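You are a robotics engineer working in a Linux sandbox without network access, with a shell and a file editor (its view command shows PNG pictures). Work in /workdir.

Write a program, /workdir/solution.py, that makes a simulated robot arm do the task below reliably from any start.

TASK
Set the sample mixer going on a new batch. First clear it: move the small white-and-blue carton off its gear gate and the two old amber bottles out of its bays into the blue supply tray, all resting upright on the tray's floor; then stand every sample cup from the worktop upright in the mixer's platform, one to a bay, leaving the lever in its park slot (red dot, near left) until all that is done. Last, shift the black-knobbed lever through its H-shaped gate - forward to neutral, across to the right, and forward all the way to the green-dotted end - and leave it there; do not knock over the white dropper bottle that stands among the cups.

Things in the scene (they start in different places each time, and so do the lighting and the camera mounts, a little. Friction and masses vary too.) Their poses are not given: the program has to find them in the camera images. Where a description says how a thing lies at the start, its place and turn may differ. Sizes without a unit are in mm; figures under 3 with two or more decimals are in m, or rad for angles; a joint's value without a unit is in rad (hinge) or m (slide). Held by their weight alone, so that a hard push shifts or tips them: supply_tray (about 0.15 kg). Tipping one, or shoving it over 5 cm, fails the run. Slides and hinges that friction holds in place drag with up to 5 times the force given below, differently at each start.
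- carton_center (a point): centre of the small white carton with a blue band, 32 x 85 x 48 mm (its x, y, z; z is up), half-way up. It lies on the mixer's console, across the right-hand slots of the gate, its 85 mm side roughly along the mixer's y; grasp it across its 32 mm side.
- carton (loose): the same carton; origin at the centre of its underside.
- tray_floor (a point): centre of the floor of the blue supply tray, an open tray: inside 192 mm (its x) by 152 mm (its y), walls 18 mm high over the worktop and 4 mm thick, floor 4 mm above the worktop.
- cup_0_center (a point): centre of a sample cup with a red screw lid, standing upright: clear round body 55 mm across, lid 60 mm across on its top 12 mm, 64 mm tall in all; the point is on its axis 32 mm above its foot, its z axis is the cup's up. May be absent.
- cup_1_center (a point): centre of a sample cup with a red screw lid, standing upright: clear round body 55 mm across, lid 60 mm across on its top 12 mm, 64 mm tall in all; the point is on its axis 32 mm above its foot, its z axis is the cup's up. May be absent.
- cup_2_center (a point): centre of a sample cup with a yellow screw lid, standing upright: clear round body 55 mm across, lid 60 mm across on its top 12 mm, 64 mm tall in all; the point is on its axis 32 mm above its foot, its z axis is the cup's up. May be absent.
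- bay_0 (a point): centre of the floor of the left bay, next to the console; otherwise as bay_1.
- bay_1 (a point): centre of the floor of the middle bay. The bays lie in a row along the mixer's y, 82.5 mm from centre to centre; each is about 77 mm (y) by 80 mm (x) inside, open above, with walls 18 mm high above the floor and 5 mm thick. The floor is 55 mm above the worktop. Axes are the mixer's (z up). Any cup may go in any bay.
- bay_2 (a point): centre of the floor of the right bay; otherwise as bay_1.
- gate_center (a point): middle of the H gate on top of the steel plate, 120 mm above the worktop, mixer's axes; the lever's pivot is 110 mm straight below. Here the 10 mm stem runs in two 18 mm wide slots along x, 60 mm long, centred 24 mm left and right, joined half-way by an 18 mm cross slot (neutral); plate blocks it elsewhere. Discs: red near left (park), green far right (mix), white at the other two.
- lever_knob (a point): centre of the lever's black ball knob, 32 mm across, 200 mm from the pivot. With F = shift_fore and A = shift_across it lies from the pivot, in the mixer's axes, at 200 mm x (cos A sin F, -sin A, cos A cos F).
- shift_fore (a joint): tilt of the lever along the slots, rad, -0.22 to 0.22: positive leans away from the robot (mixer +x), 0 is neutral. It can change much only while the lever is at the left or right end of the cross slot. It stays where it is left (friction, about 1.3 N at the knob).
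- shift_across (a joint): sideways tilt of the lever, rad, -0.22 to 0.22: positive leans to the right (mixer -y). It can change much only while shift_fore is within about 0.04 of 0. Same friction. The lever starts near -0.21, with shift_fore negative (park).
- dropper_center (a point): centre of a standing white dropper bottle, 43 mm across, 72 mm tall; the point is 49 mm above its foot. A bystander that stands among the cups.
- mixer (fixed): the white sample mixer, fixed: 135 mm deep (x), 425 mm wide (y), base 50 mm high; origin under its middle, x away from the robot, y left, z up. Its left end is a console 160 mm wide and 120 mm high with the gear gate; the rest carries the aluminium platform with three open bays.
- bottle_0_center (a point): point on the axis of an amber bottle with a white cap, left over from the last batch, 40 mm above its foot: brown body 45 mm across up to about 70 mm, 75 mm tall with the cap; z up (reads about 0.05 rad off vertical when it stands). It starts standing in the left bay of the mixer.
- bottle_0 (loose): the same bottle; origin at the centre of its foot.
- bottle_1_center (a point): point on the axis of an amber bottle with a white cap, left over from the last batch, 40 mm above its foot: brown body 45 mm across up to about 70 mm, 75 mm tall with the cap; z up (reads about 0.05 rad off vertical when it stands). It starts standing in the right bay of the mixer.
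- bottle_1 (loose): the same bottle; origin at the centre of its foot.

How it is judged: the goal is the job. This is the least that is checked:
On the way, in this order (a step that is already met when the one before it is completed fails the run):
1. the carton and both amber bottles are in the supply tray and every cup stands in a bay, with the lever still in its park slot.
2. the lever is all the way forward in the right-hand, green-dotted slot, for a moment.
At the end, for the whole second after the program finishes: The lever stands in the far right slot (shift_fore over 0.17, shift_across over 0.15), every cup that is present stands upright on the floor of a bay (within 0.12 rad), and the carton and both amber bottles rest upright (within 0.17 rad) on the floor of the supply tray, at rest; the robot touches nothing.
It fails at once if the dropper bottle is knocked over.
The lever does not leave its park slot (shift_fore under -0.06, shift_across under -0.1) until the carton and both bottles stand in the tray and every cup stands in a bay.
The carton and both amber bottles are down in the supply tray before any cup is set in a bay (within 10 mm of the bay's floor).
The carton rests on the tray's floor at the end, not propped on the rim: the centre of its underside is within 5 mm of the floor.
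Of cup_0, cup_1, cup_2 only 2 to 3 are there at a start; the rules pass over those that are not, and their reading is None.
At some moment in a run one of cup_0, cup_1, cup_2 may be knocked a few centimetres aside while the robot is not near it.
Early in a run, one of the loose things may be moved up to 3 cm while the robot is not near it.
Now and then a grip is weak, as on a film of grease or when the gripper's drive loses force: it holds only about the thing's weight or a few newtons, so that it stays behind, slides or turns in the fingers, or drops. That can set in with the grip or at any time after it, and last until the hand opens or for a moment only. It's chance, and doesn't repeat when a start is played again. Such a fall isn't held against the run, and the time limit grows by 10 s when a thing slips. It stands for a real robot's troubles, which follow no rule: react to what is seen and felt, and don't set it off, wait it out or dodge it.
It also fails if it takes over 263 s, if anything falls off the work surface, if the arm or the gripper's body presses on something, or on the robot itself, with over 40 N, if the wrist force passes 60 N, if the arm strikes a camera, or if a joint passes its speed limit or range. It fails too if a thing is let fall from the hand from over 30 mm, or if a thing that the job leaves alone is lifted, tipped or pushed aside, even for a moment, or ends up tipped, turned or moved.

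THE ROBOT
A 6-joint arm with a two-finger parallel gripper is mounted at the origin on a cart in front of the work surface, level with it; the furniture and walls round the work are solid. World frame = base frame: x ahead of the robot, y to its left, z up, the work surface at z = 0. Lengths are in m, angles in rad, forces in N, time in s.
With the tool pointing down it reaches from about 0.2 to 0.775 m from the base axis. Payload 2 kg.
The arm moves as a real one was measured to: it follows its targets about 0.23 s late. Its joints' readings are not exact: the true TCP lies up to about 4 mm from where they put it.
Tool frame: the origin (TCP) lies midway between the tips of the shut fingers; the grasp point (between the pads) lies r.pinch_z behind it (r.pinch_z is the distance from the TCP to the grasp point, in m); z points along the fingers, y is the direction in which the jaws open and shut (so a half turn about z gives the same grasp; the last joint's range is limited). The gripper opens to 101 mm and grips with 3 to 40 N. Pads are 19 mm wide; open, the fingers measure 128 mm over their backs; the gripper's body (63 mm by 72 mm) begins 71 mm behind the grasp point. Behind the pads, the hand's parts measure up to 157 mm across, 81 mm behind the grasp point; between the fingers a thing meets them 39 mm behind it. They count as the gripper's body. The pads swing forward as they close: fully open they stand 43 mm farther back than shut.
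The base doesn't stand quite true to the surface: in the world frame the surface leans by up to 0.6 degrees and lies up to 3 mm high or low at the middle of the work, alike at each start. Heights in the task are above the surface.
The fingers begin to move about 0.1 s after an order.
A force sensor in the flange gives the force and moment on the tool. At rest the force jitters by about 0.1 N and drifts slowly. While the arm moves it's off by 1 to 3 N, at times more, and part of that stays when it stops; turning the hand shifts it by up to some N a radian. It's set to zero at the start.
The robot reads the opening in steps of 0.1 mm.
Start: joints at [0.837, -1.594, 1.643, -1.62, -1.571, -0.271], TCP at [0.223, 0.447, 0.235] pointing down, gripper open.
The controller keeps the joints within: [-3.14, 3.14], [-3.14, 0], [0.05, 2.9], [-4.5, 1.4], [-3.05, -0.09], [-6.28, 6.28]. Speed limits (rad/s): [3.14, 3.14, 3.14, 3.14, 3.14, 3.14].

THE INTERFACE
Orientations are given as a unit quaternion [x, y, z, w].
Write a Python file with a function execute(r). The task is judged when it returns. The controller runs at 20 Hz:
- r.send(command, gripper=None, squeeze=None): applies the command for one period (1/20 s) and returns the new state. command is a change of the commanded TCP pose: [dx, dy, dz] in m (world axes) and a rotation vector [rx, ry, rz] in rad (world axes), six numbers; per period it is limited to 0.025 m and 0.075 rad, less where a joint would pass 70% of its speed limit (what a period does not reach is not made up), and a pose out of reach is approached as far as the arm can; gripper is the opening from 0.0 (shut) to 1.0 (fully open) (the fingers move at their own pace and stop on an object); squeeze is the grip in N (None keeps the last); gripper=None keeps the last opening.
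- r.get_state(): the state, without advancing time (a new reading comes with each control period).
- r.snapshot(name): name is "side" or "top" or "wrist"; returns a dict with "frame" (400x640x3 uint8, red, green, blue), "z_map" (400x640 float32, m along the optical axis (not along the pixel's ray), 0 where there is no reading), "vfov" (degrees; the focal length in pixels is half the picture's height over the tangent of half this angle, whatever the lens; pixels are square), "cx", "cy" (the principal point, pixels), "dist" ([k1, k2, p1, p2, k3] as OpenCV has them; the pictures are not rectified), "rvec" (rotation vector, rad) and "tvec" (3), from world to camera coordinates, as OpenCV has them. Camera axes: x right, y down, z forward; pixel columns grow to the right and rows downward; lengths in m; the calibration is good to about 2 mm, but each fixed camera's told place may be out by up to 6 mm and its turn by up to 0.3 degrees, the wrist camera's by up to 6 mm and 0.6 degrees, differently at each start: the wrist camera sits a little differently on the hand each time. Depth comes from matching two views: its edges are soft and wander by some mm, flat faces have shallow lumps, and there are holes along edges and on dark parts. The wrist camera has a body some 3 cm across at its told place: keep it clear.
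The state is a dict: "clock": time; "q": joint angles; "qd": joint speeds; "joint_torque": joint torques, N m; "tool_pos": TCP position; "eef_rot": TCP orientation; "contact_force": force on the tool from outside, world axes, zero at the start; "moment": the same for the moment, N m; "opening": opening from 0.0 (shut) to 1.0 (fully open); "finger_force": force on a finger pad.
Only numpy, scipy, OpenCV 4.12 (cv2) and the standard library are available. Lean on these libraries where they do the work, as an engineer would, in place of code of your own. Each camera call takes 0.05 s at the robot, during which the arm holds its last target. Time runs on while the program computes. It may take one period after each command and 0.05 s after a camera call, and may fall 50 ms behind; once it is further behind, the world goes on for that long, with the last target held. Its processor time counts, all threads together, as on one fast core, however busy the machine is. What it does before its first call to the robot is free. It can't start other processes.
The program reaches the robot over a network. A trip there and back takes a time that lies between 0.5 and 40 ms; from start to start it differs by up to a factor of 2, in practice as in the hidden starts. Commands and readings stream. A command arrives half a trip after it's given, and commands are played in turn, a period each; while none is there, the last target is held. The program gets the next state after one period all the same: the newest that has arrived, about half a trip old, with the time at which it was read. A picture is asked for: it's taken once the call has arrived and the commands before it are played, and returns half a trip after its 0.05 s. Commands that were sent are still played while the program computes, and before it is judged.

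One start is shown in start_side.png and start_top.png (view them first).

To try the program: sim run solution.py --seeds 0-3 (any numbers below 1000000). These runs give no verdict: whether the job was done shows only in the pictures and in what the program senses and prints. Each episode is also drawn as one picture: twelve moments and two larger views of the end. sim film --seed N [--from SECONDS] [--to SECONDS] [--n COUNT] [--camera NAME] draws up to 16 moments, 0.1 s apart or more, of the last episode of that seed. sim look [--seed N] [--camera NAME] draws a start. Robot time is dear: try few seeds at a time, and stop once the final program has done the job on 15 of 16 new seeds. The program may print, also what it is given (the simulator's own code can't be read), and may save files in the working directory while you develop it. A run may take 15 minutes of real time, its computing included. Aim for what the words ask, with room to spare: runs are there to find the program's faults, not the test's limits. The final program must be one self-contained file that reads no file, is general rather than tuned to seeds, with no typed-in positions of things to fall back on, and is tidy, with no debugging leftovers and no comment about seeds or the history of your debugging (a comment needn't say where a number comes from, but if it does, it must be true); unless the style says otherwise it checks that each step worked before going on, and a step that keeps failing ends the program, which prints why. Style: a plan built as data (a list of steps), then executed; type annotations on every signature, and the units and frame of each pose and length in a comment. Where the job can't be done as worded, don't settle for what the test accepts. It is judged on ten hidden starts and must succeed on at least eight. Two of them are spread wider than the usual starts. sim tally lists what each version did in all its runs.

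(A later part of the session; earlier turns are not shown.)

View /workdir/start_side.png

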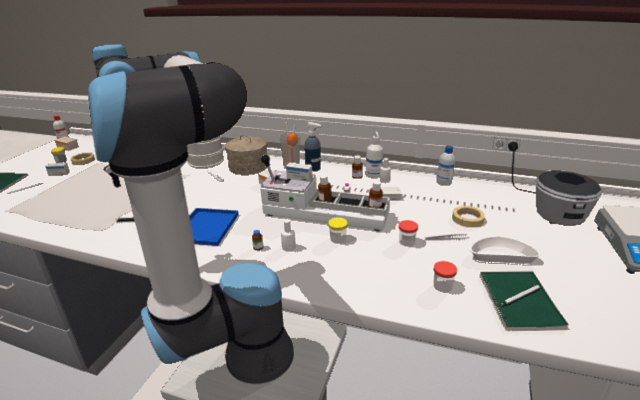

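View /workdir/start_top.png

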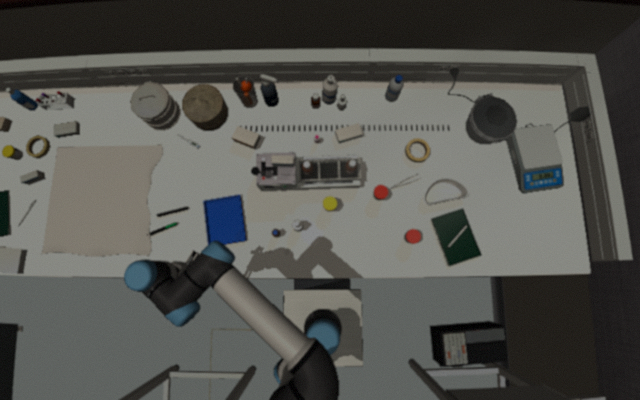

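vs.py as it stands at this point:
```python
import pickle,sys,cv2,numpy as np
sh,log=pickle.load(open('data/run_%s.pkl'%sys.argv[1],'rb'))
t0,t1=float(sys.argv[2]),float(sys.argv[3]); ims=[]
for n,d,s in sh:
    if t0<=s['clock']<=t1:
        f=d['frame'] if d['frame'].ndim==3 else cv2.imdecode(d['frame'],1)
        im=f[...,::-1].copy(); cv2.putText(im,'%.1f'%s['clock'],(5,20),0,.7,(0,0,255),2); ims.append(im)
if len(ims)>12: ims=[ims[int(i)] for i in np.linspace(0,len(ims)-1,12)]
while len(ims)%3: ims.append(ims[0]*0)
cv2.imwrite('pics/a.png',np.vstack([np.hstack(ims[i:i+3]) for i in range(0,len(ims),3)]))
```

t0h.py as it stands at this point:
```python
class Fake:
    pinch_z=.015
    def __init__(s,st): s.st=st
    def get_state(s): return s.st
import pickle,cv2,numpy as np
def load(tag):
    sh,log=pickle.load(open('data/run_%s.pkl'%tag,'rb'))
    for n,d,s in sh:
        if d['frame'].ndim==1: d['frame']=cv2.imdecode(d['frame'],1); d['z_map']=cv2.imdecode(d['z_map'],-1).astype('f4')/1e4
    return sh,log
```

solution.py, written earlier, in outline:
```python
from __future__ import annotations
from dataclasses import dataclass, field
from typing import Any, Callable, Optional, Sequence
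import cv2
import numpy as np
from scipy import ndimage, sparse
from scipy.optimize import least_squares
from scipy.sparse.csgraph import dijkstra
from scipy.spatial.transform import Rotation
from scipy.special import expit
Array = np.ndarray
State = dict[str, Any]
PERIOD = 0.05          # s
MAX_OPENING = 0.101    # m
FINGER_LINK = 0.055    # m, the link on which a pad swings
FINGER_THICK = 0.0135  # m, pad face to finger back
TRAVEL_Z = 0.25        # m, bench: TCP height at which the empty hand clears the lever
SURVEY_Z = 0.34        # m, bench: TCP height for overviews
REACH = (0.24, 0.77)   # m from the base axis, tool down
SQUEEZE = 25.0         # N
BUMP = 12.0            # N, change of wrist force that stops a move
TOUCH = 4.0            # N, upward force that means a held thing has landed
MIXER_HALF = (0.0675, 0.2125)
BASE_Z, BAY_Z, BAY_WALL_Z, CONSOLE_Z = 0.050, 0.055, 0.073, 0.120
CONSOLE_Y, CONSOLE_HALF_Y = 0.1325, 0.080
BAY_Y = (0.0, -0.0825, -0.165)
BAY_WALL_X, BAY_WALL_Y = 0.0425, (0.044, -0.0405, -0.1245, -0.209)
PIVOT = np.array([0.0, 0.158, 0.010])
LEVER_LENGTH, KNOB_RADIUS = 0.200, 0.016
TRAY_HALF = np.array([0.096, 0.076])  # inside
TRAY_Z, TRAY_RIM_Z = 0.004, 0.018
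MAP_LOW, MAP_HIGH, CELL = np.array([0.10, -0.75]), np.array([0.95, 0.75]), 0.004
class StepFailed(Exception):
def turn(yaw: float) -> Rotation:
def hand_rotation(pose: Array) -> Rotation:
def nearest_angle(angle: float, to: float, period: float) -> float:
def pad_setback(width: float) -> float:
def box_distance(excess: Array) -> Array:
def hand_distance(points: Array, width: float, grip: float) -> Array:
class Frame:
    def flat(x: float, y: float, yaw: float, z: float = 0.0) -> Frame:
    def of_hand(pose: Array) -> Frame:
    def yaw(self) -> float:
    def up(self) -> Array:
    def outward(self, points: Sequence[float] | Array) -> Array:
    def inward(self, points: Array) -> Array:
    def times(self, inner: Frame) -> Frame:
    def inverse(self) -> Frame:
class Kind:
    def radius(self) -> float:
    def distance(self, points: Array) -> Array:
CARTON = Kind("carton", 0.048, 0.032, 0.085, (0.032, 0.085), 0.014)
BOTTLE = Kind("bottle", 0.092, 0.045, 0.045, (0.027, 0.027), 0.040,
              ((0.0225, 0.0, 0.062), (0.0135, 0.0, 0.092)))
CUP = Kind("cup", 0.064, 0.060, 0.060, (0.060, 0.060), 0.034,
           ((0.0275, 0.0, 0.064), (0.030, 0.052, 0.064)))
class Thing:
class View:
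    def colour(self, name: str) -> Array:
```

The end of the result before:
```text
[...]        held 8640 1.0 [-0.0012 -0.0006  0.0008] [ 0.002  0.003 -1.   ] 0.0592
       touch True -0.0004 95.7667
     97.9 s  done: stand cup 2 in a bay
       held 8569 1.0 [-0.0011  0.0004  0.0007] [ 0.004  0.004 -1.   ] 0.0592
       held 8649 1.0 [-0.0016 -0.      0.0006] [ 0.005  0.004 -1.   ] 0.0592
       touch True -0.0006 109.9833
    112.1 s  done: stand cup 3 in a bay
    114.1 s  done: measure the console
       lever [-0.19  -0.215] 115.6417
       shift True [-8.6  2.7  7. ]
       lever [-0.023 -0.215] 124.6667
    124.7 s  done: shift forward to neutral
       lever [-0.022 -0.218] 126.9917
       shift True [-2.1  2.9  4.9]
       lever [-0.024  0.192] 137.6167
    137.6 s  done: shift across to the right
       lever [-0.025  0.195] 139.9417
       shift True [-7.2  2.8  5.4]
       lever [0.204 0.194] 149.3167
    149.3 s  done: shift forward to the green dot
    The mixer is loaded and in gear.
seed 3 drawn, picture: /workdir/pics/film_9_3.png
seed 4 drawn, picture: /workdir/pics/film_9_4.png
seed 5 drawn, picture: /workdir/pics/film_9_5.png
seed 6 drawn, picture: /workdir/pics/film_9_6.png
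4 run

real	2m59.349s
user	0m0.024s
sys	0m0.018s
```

```bash
cd /workdir; python3 vs.py 371283 46 66; cat > t3.py <<'E'
import solution as S,sys
from t0h import *
def tr(tag,a,b,k=2):
    sh,log=load(tag)
    for i,(c,kw,s) in enumerate(log):
        if a<s['clock']<b and i%k==0: print(round(s['clock'],2),s['tool_pos'].round(4),s['contact_force'].round(1),round(s['finger_force'],1),round(s['opening']*101,1))
    return sh
if __name__=='__main__':
  tr('853369',66,69); print(); sh=tr('371283',48.5,52)
  rb=S.Robot(Fake(sh[0][2]))
  for n,d,s in sh:
    if abs(s['clock']-64.7)<.3:
        v=rb.develop(d,s); m=(abs(v.points[...,2]-.064)<.006)&v.solid
        for b in S.blobs(m,500): print(np.median(v.points[b],0),np.percentile(v.hsv[b],[5,50,95],axis=0).tolist())
E
python3 t3.py
```

View /workdir/pics/a.png

```text
66.08 [ 0.4366 -0.0056  0.0197] [ 0.1  0.4 -0.1] 0.0 80.0
66.17 [ 0.4366 -0.0056  0.0185] [0.4 0.2 0.5] 0.0 80.0
66.28 [ 0.4366 -0.0055  0.018 ] [0.3 0.3 0.5] 0.0 80.0
66.38 [ 0.4367 -0.0055  0.0177] [0.2 0.6 0.6] 0.0 80.0
66.47 [ 0.4367 -0.0055  0.0176] [0.6 0.4 0.2] 0.0 70.7
66.58 [ 0.4367 -0.0056  0.0177] [-1.8  0.8 13.7] 22.6 59.2
66.67 [ 0.437  -0.0056  0.0179] [-0.6  0.8  6.1] 24.4 59.0
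66.78 [ 0.4369 -0.0056  0.0178] [0.4 0.6 1. ] 26.1 59.0
66.88 [ 0.4366 -0.0055  0.0176] [-0.2  0.5 -0.2] 5.1 59.7
66.97 [ 0.4366 -0.0055  0.0182] [ 0.2 -0.2 -0.7] 4.7 59.9
67.08 [ 0.4366 -0.0055  0.0198] [ 0.3 -0.2 -0.3] 4.6 59.9
67.17 [ 0.4366 -0.0055  0.0221] [ 0.2 -0.4 -1.2] 4.7 59.9
67.28 [ 0.4366 -0.0055  0.0248] [ 0.1 -0.  -1.1] 4.6 59.9
67.38 [ 0.4367 -0.0055  0.027 ] [ 0.1  0.1 -0.6] 4.4 59.9
67.47 [ 0.4367 -0.0055  0.0284] [ 0.4  0.7 -1.1] 4.3 59.9
67.58 [ 0.4367 -0.0055  0.029 ] [-0.2  0.3 -0.7] 4.6 59.9
67.73 [ 0.4367 -0.0055  0.0294] [-0.1  0.5 -0.5] 4.7 59.9
67.83 [ 0.4366 -0.0055  0.0295] [-0.1  0.4 -0.6] 4.7 59.9
67.93 [ 0.4367 -0.0055  0.0293] [-0.2  0.2  0.1] 4.7 59.9
68.03 [ 0.4367 -0.0055  0.0286] [0.2 0.4 0.1] 4.7 59.9
68.13 [ 0.4367 -0.0055  0.0271] [-0.6  0.7  0.3] 4.8 59.9
68.23 [ 0.4367 -0.0055  0.0249] [0.2 0.5 0.7] 5.0 59.9
68.33 [ 0.4367 -0.0055  0.0224] [-0.6  0.3  1.1] 4.5 59.9
68.43 [ 0.4367 -0.0055  0.0203] [0.2 0.5 0.9] 3.9 59.9
68.53 [ 0.4367 -0.0055  0.0189] [0.1 0.3 0.8] 4.6 59.9
68.63 [ 0.4367 -0.0055  0.0182] [0.1 0.5 0.8] 4.6 59.9
68.73 [ 0.4367 -0.0055  0.0178] [0.1 0.9 0.8] 4.6 59.9
68.83 [ 0.4367 -0.0055  0.0177] [-0.   0.5  0.5] 4.6 59.7
68.93 [ 0.4367 -0.0055  0.0176] [-0.3  0.4  0.6] 0.0 69.0

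48.6 [ 0.6248 -0.113   0.1279] [-0.5  0.4  0.4] 0.0 64.9
48.7 [ 0.6248 -0.113   0.1199] [-1.   0.9 -0. ] 0.0 64.9
48.8 [ 0.6249 -0.1129  0.112 ] [-0.5  0.8  0. ] 0.0 64.9
48.9 [ 0.6249 -0.1128  0.1046] [-0.6  0.4 -0.1] 0.0 64.9
49.0 [ 0.6248 -0.1128  0.0984] [ 0.2 -0.7 -0.4] 0.0 64.9
49.1 [ 0.6248 -0.1127  0.0938] [-0.9 -0.4 -0.6] 0.0 64.9
49.2 [ 0.6248 -0.1127  0.091 ] [ 0.1 -0.5  0.2] 0.0 64.9
49.3 [ 0.6248 -0.1127  0.0897] [-0.1  0.   0.4] 0.0 64.9
49.4 [ 0.6249 -0.1127  0.0891] [-0.3 -0.   0.6] 0.0 64.9
49.5 [ 0.6249 -0.1127  0.0888] [-0.4  0.1  0.7] 0.0 64.9
49.6 [ 0.6249 -0.1127  0.0887] [-0.5  0.1  0. ] 0.0 62.0
49.7 [ 0.6249 -0.1127  0.0887] [-0.4  0.1  0.1] 0.0 49.4
49.8 [ 0.6251 -0.1128  0.0891] [-1.4  0.4  4.9] 23.4 43.1
49.9 [ 0.6251 -0.1128  0.0891] [-1.2  0.3  5.1] 23.4 43.1
50.0 [ 0.6249 -0.1126  0.0887] [-0.3  0.5  0.9] 12.9 42.4
50.1 [ 0.6249 -0.1126  0.0888] [ 0.1  0.1 -0. ] 12.8 42.4
50.2 [ 0.6248 -0.1126  0.0893] [-0.1  0.1 -0.7] 12.2 42.4
50.3 [ 0.6248 -0.1126  0.0909] [-0.4  0.2 -1.2] 10.6 42.4
50.4 [ 0.6248 -0.1126  0.0932] [-0.4 -0.  -0.8] 11.7 42.3
50.5 [ 0.6248 -0.1126  0.0958] [-0.7  0.  -1.1] 29.4 41.5
50.6 [ 0.6248 -0.1127  0.098 ] [-0.3  0.4 -1.2] 29.4 41.5
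50.7 [ 0.6248 -0.1127  0.0993] [-0.1  0.3 -1.6] 29.4 41.5
50.8 [ 0.6248 -0.1127  0.1   ] [-0.4  0.2 -1.2] 29.4 41.5
50.9 [ 0.6248 -0.1127  0.1003] [-0.6  0.4 -1.5] 29.4 41.5
51.13 [ 0.6248 -0.1126  0.1005] [-0.3  0.3 -1.5] 29.4 41.5
51.23 [ 0.6247 -0.1126  0.1007] [-0.3  0.2 -2. ] 29.4 41.5
51.33 [ 0.6247 -0.1125  0.1024] [-0.4 -0.3 -1.5] 29.4 41.5
51.43 [ 0.6247 -0.1109  0.1059] [ 0.4  0.3 -1.6] 29.4 41.5
51.53 [ 0.6249 -0.1065  0.1104] [-0.3 -0.3 -2.3] 29.4 41.5
51.63 [ 0.6252 -0.0984  0.1151] [-1.1 -0.7 -1.8] 29.4 41.5
51.73 [ 0.6257 -0.0862  0.1185] [-0.3  0.4 -0.2] 29.4 41.5
51.83 [ 0.6263 -0.071   0.1202] [ 0.8 -0.1  0.1] 29.4 41.5
51.93 [ 0.6268 -0.0544  0.1211] [ 0.4 -0.9 -0.2] 29.4 41.5
[0.45561131 0.21092824 0.06378892] [[26.0, 115.0, 215.0], [26.0, 117.0, 218.0], [27.0, 119.0, 220.0]]
[ 0.47309666 -0.07432382  0.06594532] [[2.0, 138.0, 113.0], [3.0, 141.0, 190.0], [3.0, 156.0, 192.0]]
[0.66598221 0.0088437  0.06530221] [[15.0, 3.0, 78.0], [30.0, 4.0, 85.0], [45.0, 7.0, 175.0]]
```

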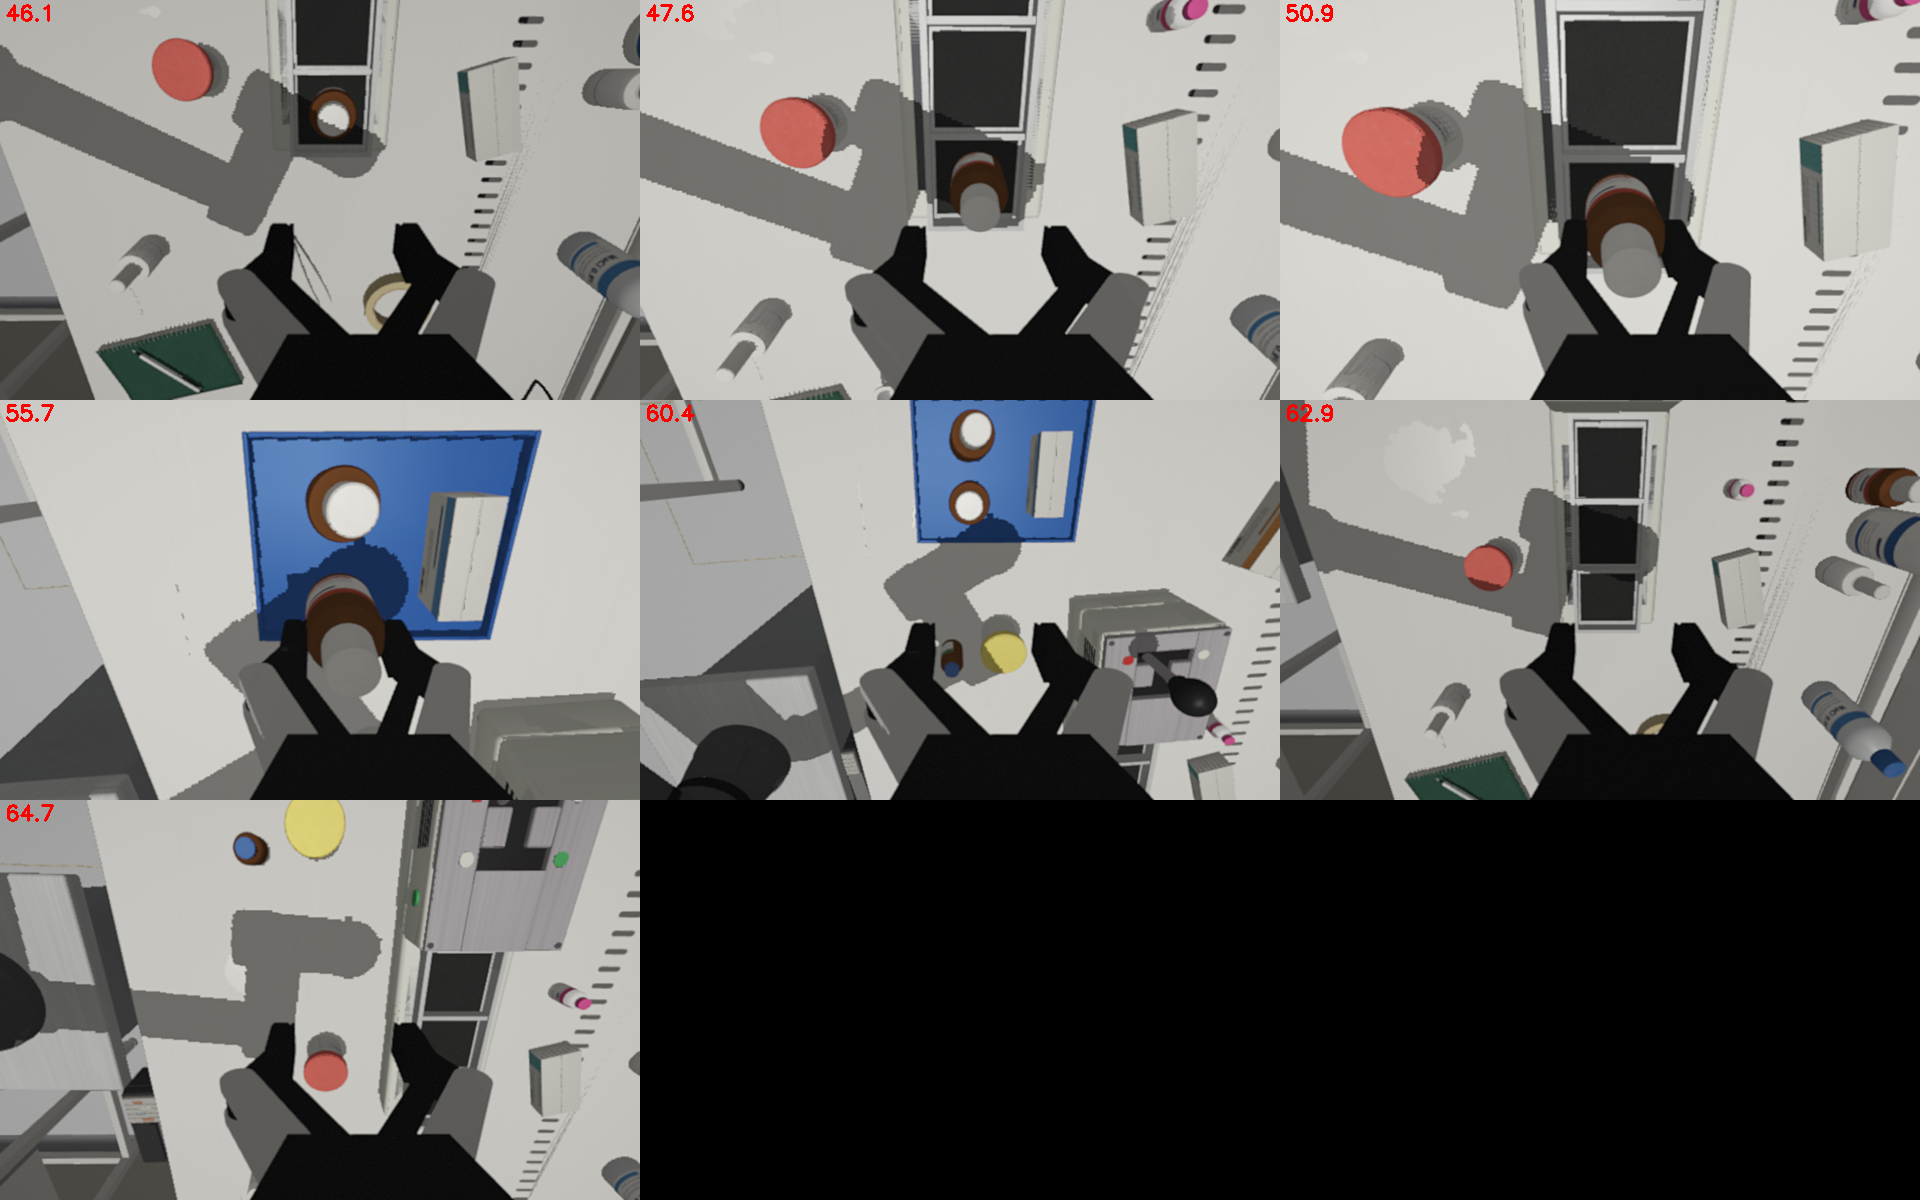

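```bash
cd /workdir; cat > t4.py <<'E'
import solution as S,sys
from t0h import *
from t3 import tr
ims=[]
for tag in ('852410','202086'):
  sh,log=load(tag); rb=S.Robot(Fake(sh[0][2]))
  for n,d,s in sh:
    if n!='wrist' or s['clock']>62: continue
    v=rb.develop(d,s)
    for f in S.find_upright(v,S.CARTON):
        L=f.inward(v.points); m=(S.CARTON.distance(L.reshape(-1,3)).reshape(400,640)<.003)&v.valid&(L[...,2]>.006)
        if m.sum()<500: continue
        b=m&(v.hsv[...,0]>95)&(v.hsv[...,0]<125)&(v.hsv[...,1]>70)
        r,c=np.nonzero(m); r,c=int(np.clip(r.mean(),60,340)),int(np.clip(c.mean(),60,580))
        ims.append(cv2.resize(d['frame'][r-60:r+60,c-60:c+60,::-1],None,fx=2.5,fy=2.5,interpolation=2))
        if b.sum()>20: print(round(s['clock']),b.sum(),np.percentile(L[b],[10,50,90],axis=0).round(3).tolist(),np.median(v.hsv[b],0))
ims=ims[:20]
while len(ims)%5: ims.append(ims[0]*0)
cv2.imwrite('pics/a.png',np.vstack([np.hstack(ims[i:i+5]) for i in range(0,len(ims),5)]))
tr('852410',141,148,4)
E
python3 t4.py
```

View /workdir/pics/a.png

```text
27 105 [[-0.018, -0.036, 0.007], [-0.006, 0.024, 0.015], [0.018, 0.044, 0.033]] [111. 117. 147.]
46 135 [[-0.017, -0.03, 0.008], [-0.016, 0.012, 0.035], [0.013, 0.042, 0.04]] [105. 108.  60.]
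60 954 [[-0.017, -0.031, 0.035], [-0.016, 0.006, 0.04], [-0.015, 0.036, 0.046]] [105. 143.  68.]
25 91 [[-0.018, -0.038, 0.007], [-0.017, 0.03, 0.011], [0.017, 0.044, 0.022]] [111. 116. 131.]
36 313 [[-0.016, 0.016, 0.036], [-0.016, 0.027, 0.04], [-0.015, 0.04, 0.045]] [104. 133.  69.]
41 121 [[-0.018, -0.029, 0.008], [-0.016, 0.017, 0.036], [-0.015, 0.041, 0.04]] [104. 104.  68.]
53 955 [[-0.017, -0.03, 0.035], [-0.016, 0.008, 0.04], [-0.015, 0.037, 0.045]] [104. 133.  69.]
58 169 [[-0.017, -0.031, 0.011], [-0.015, 0.01, 0.038], [-0.013, 0.041, 0.043]] [104. 109.  62.]
141.12 [0.547  0.0677 0.2798] [-1.6  0.  -0.3] 0.0 60.0
141.32 [0.547  0.068  0.2798] [-1.5  0.2 -0.2] 0.0 60.0
141.52 [0.547  0.0681 0.2778] [-1.   0.3 -0.2] 0.0 60.0
141.72 [0.5471 0.0681 0.2682] [-1.6  0.   0.4] 0.0 60.0
141.92 [0.5472 0.0681 0.2513] [-1.5  0.9  0.3] 0.0 60.0
142.12 [0.5472 0.0681 0.2319] [-1.9 -0.2 -0.5] 0.0 60.0
142.32 [0.5471 0.0681 0.2128] [-1.8  1.7  0.1] 0.0 60.0
142.52 [0.547  0.0681 0.1992] [-2.   1.1  0.2] 0.0 60.0
142.72 [0.547  0.0681 0.194 ] [-1.4  0.4 -0.6] 0.0 60.0
142.92 [0.547  0.0681 0.1929] [-1.6  0.6  0.4] 0.0 60.0
143.12 [0.547  0.0681 0.1927] [-1.3  0.5  0.1] 0.0 45.4
143.32 [0.5471 0.068  0.1928] [-1.6  0.4  2.6] 14.5 30.7
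143.52 [0.5471 0.068  0.1928] [-1.3  0.4  2.5] 14.5 30.7
143.72 [0.5482 0.0679 0.1928] [-3.4  0.1  3.4] 14.6 30.7
143.92 [0.5522 0.0676 0.1928] [-9.1 -0.6  7.8] 15.1 30.7
144.12 [0.5578 0.0672 0.1926] [-8.3  0.8  5.4] 14.9 30.7
144.32 [0.5637 0.0668 0.1922] [-8.1  0.6  5.5] 14.9 30.7
144.52 [0.5696 0.0664 0.1916] [-7.7  1.5  4.9] 14.9 30.7
144.72 [0.5756 0.0659 0.1909] [-8.1  1.8  5.3] 14.9 30.7
144.92 [0.5815 0.0655 0.1899] [-7.5  2.9  6.2] 15.0 30.7
145.12 [0.5874 0.0651 0.1888] [-7.7  2.5  5.8] 15.0 30.7
145.32 [0.5926 0.0647 0.1878] [-7.5  2.4  6.3] 15.0 30.7
145.52 [0.5946 0.0646 0.1873] [-6.9  2.4  5.8] 14.9 30.7
145.72 [0.595  0.0646 0.1872] [-7.1  2.9  5.6] 14.9 30.7
145.92 [0.595  0.0646 0.1872] [-7.   2.5  5.5] 14.9 30.7
146.12 [0.5951 0.0646 0.1872] [-7.3  2.6  5.4] 14.9 30.7
146.32 [0.5951 0.0645 0.1873] [-8.2  1.8  6.6] 25.0 30.2
146.52 [0.5955 0.0643 0.187 ] [-1.7  0.5  0.1] 0.0 44.9
146.72 [0.5956 0.0642 0.187 ] [-1.8  0.4 -0.3] 0.0 60.0
146.92 [0.5956 0.0642 0.187 ] [-1.7  0.7 -0.2] 0.0 60.0
147.12 [0.5955 0.0642 0.1901] [-1.7  1.1 -0.5] 0.0 60.0
147.32 [0.5956 0.0642 0.2044] [-2.   0.4 -0.6] 0.0 60.0
147.52 [0.5959 0.0642 0.2298] [-0.5 -0.1 -0.9] 0.0 60.0
147.72 [0.596  0.0642 0.2564] [-1.7  0.9  0. ] 0.0 60.0
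147.92 [0.5958 0.0642 0.2731] [-1.5  0.5 -0.2] 0.0 60.0
```

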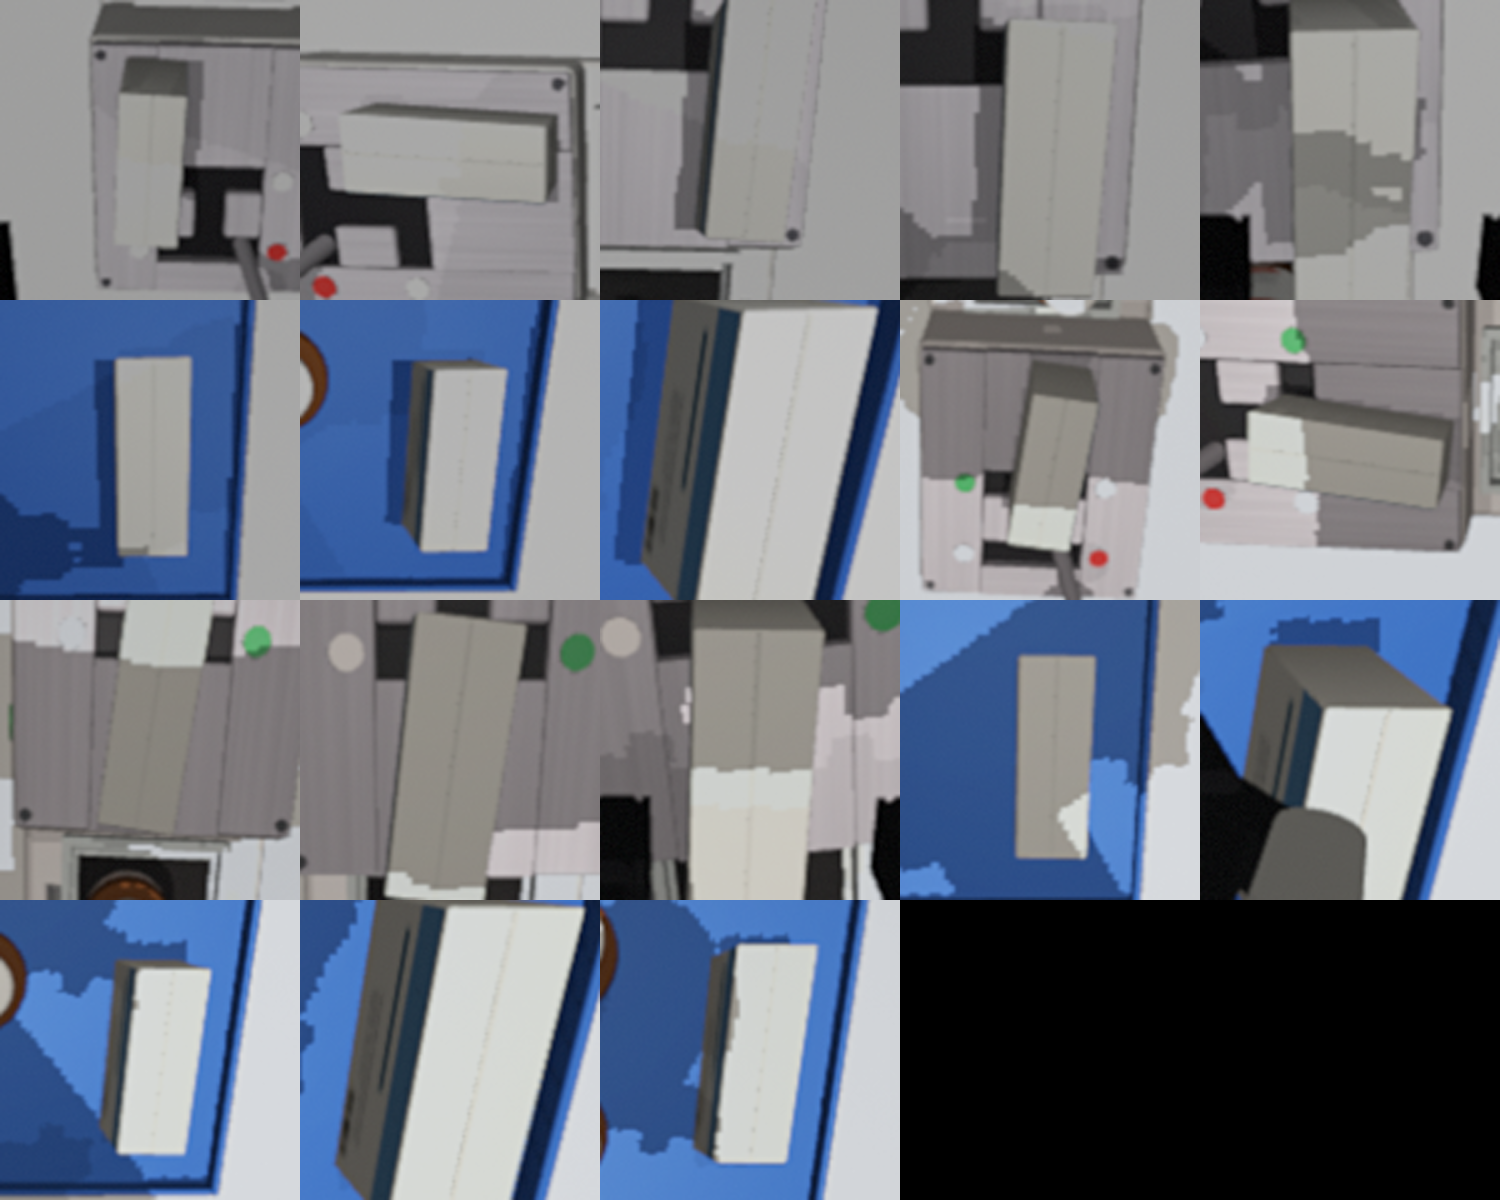

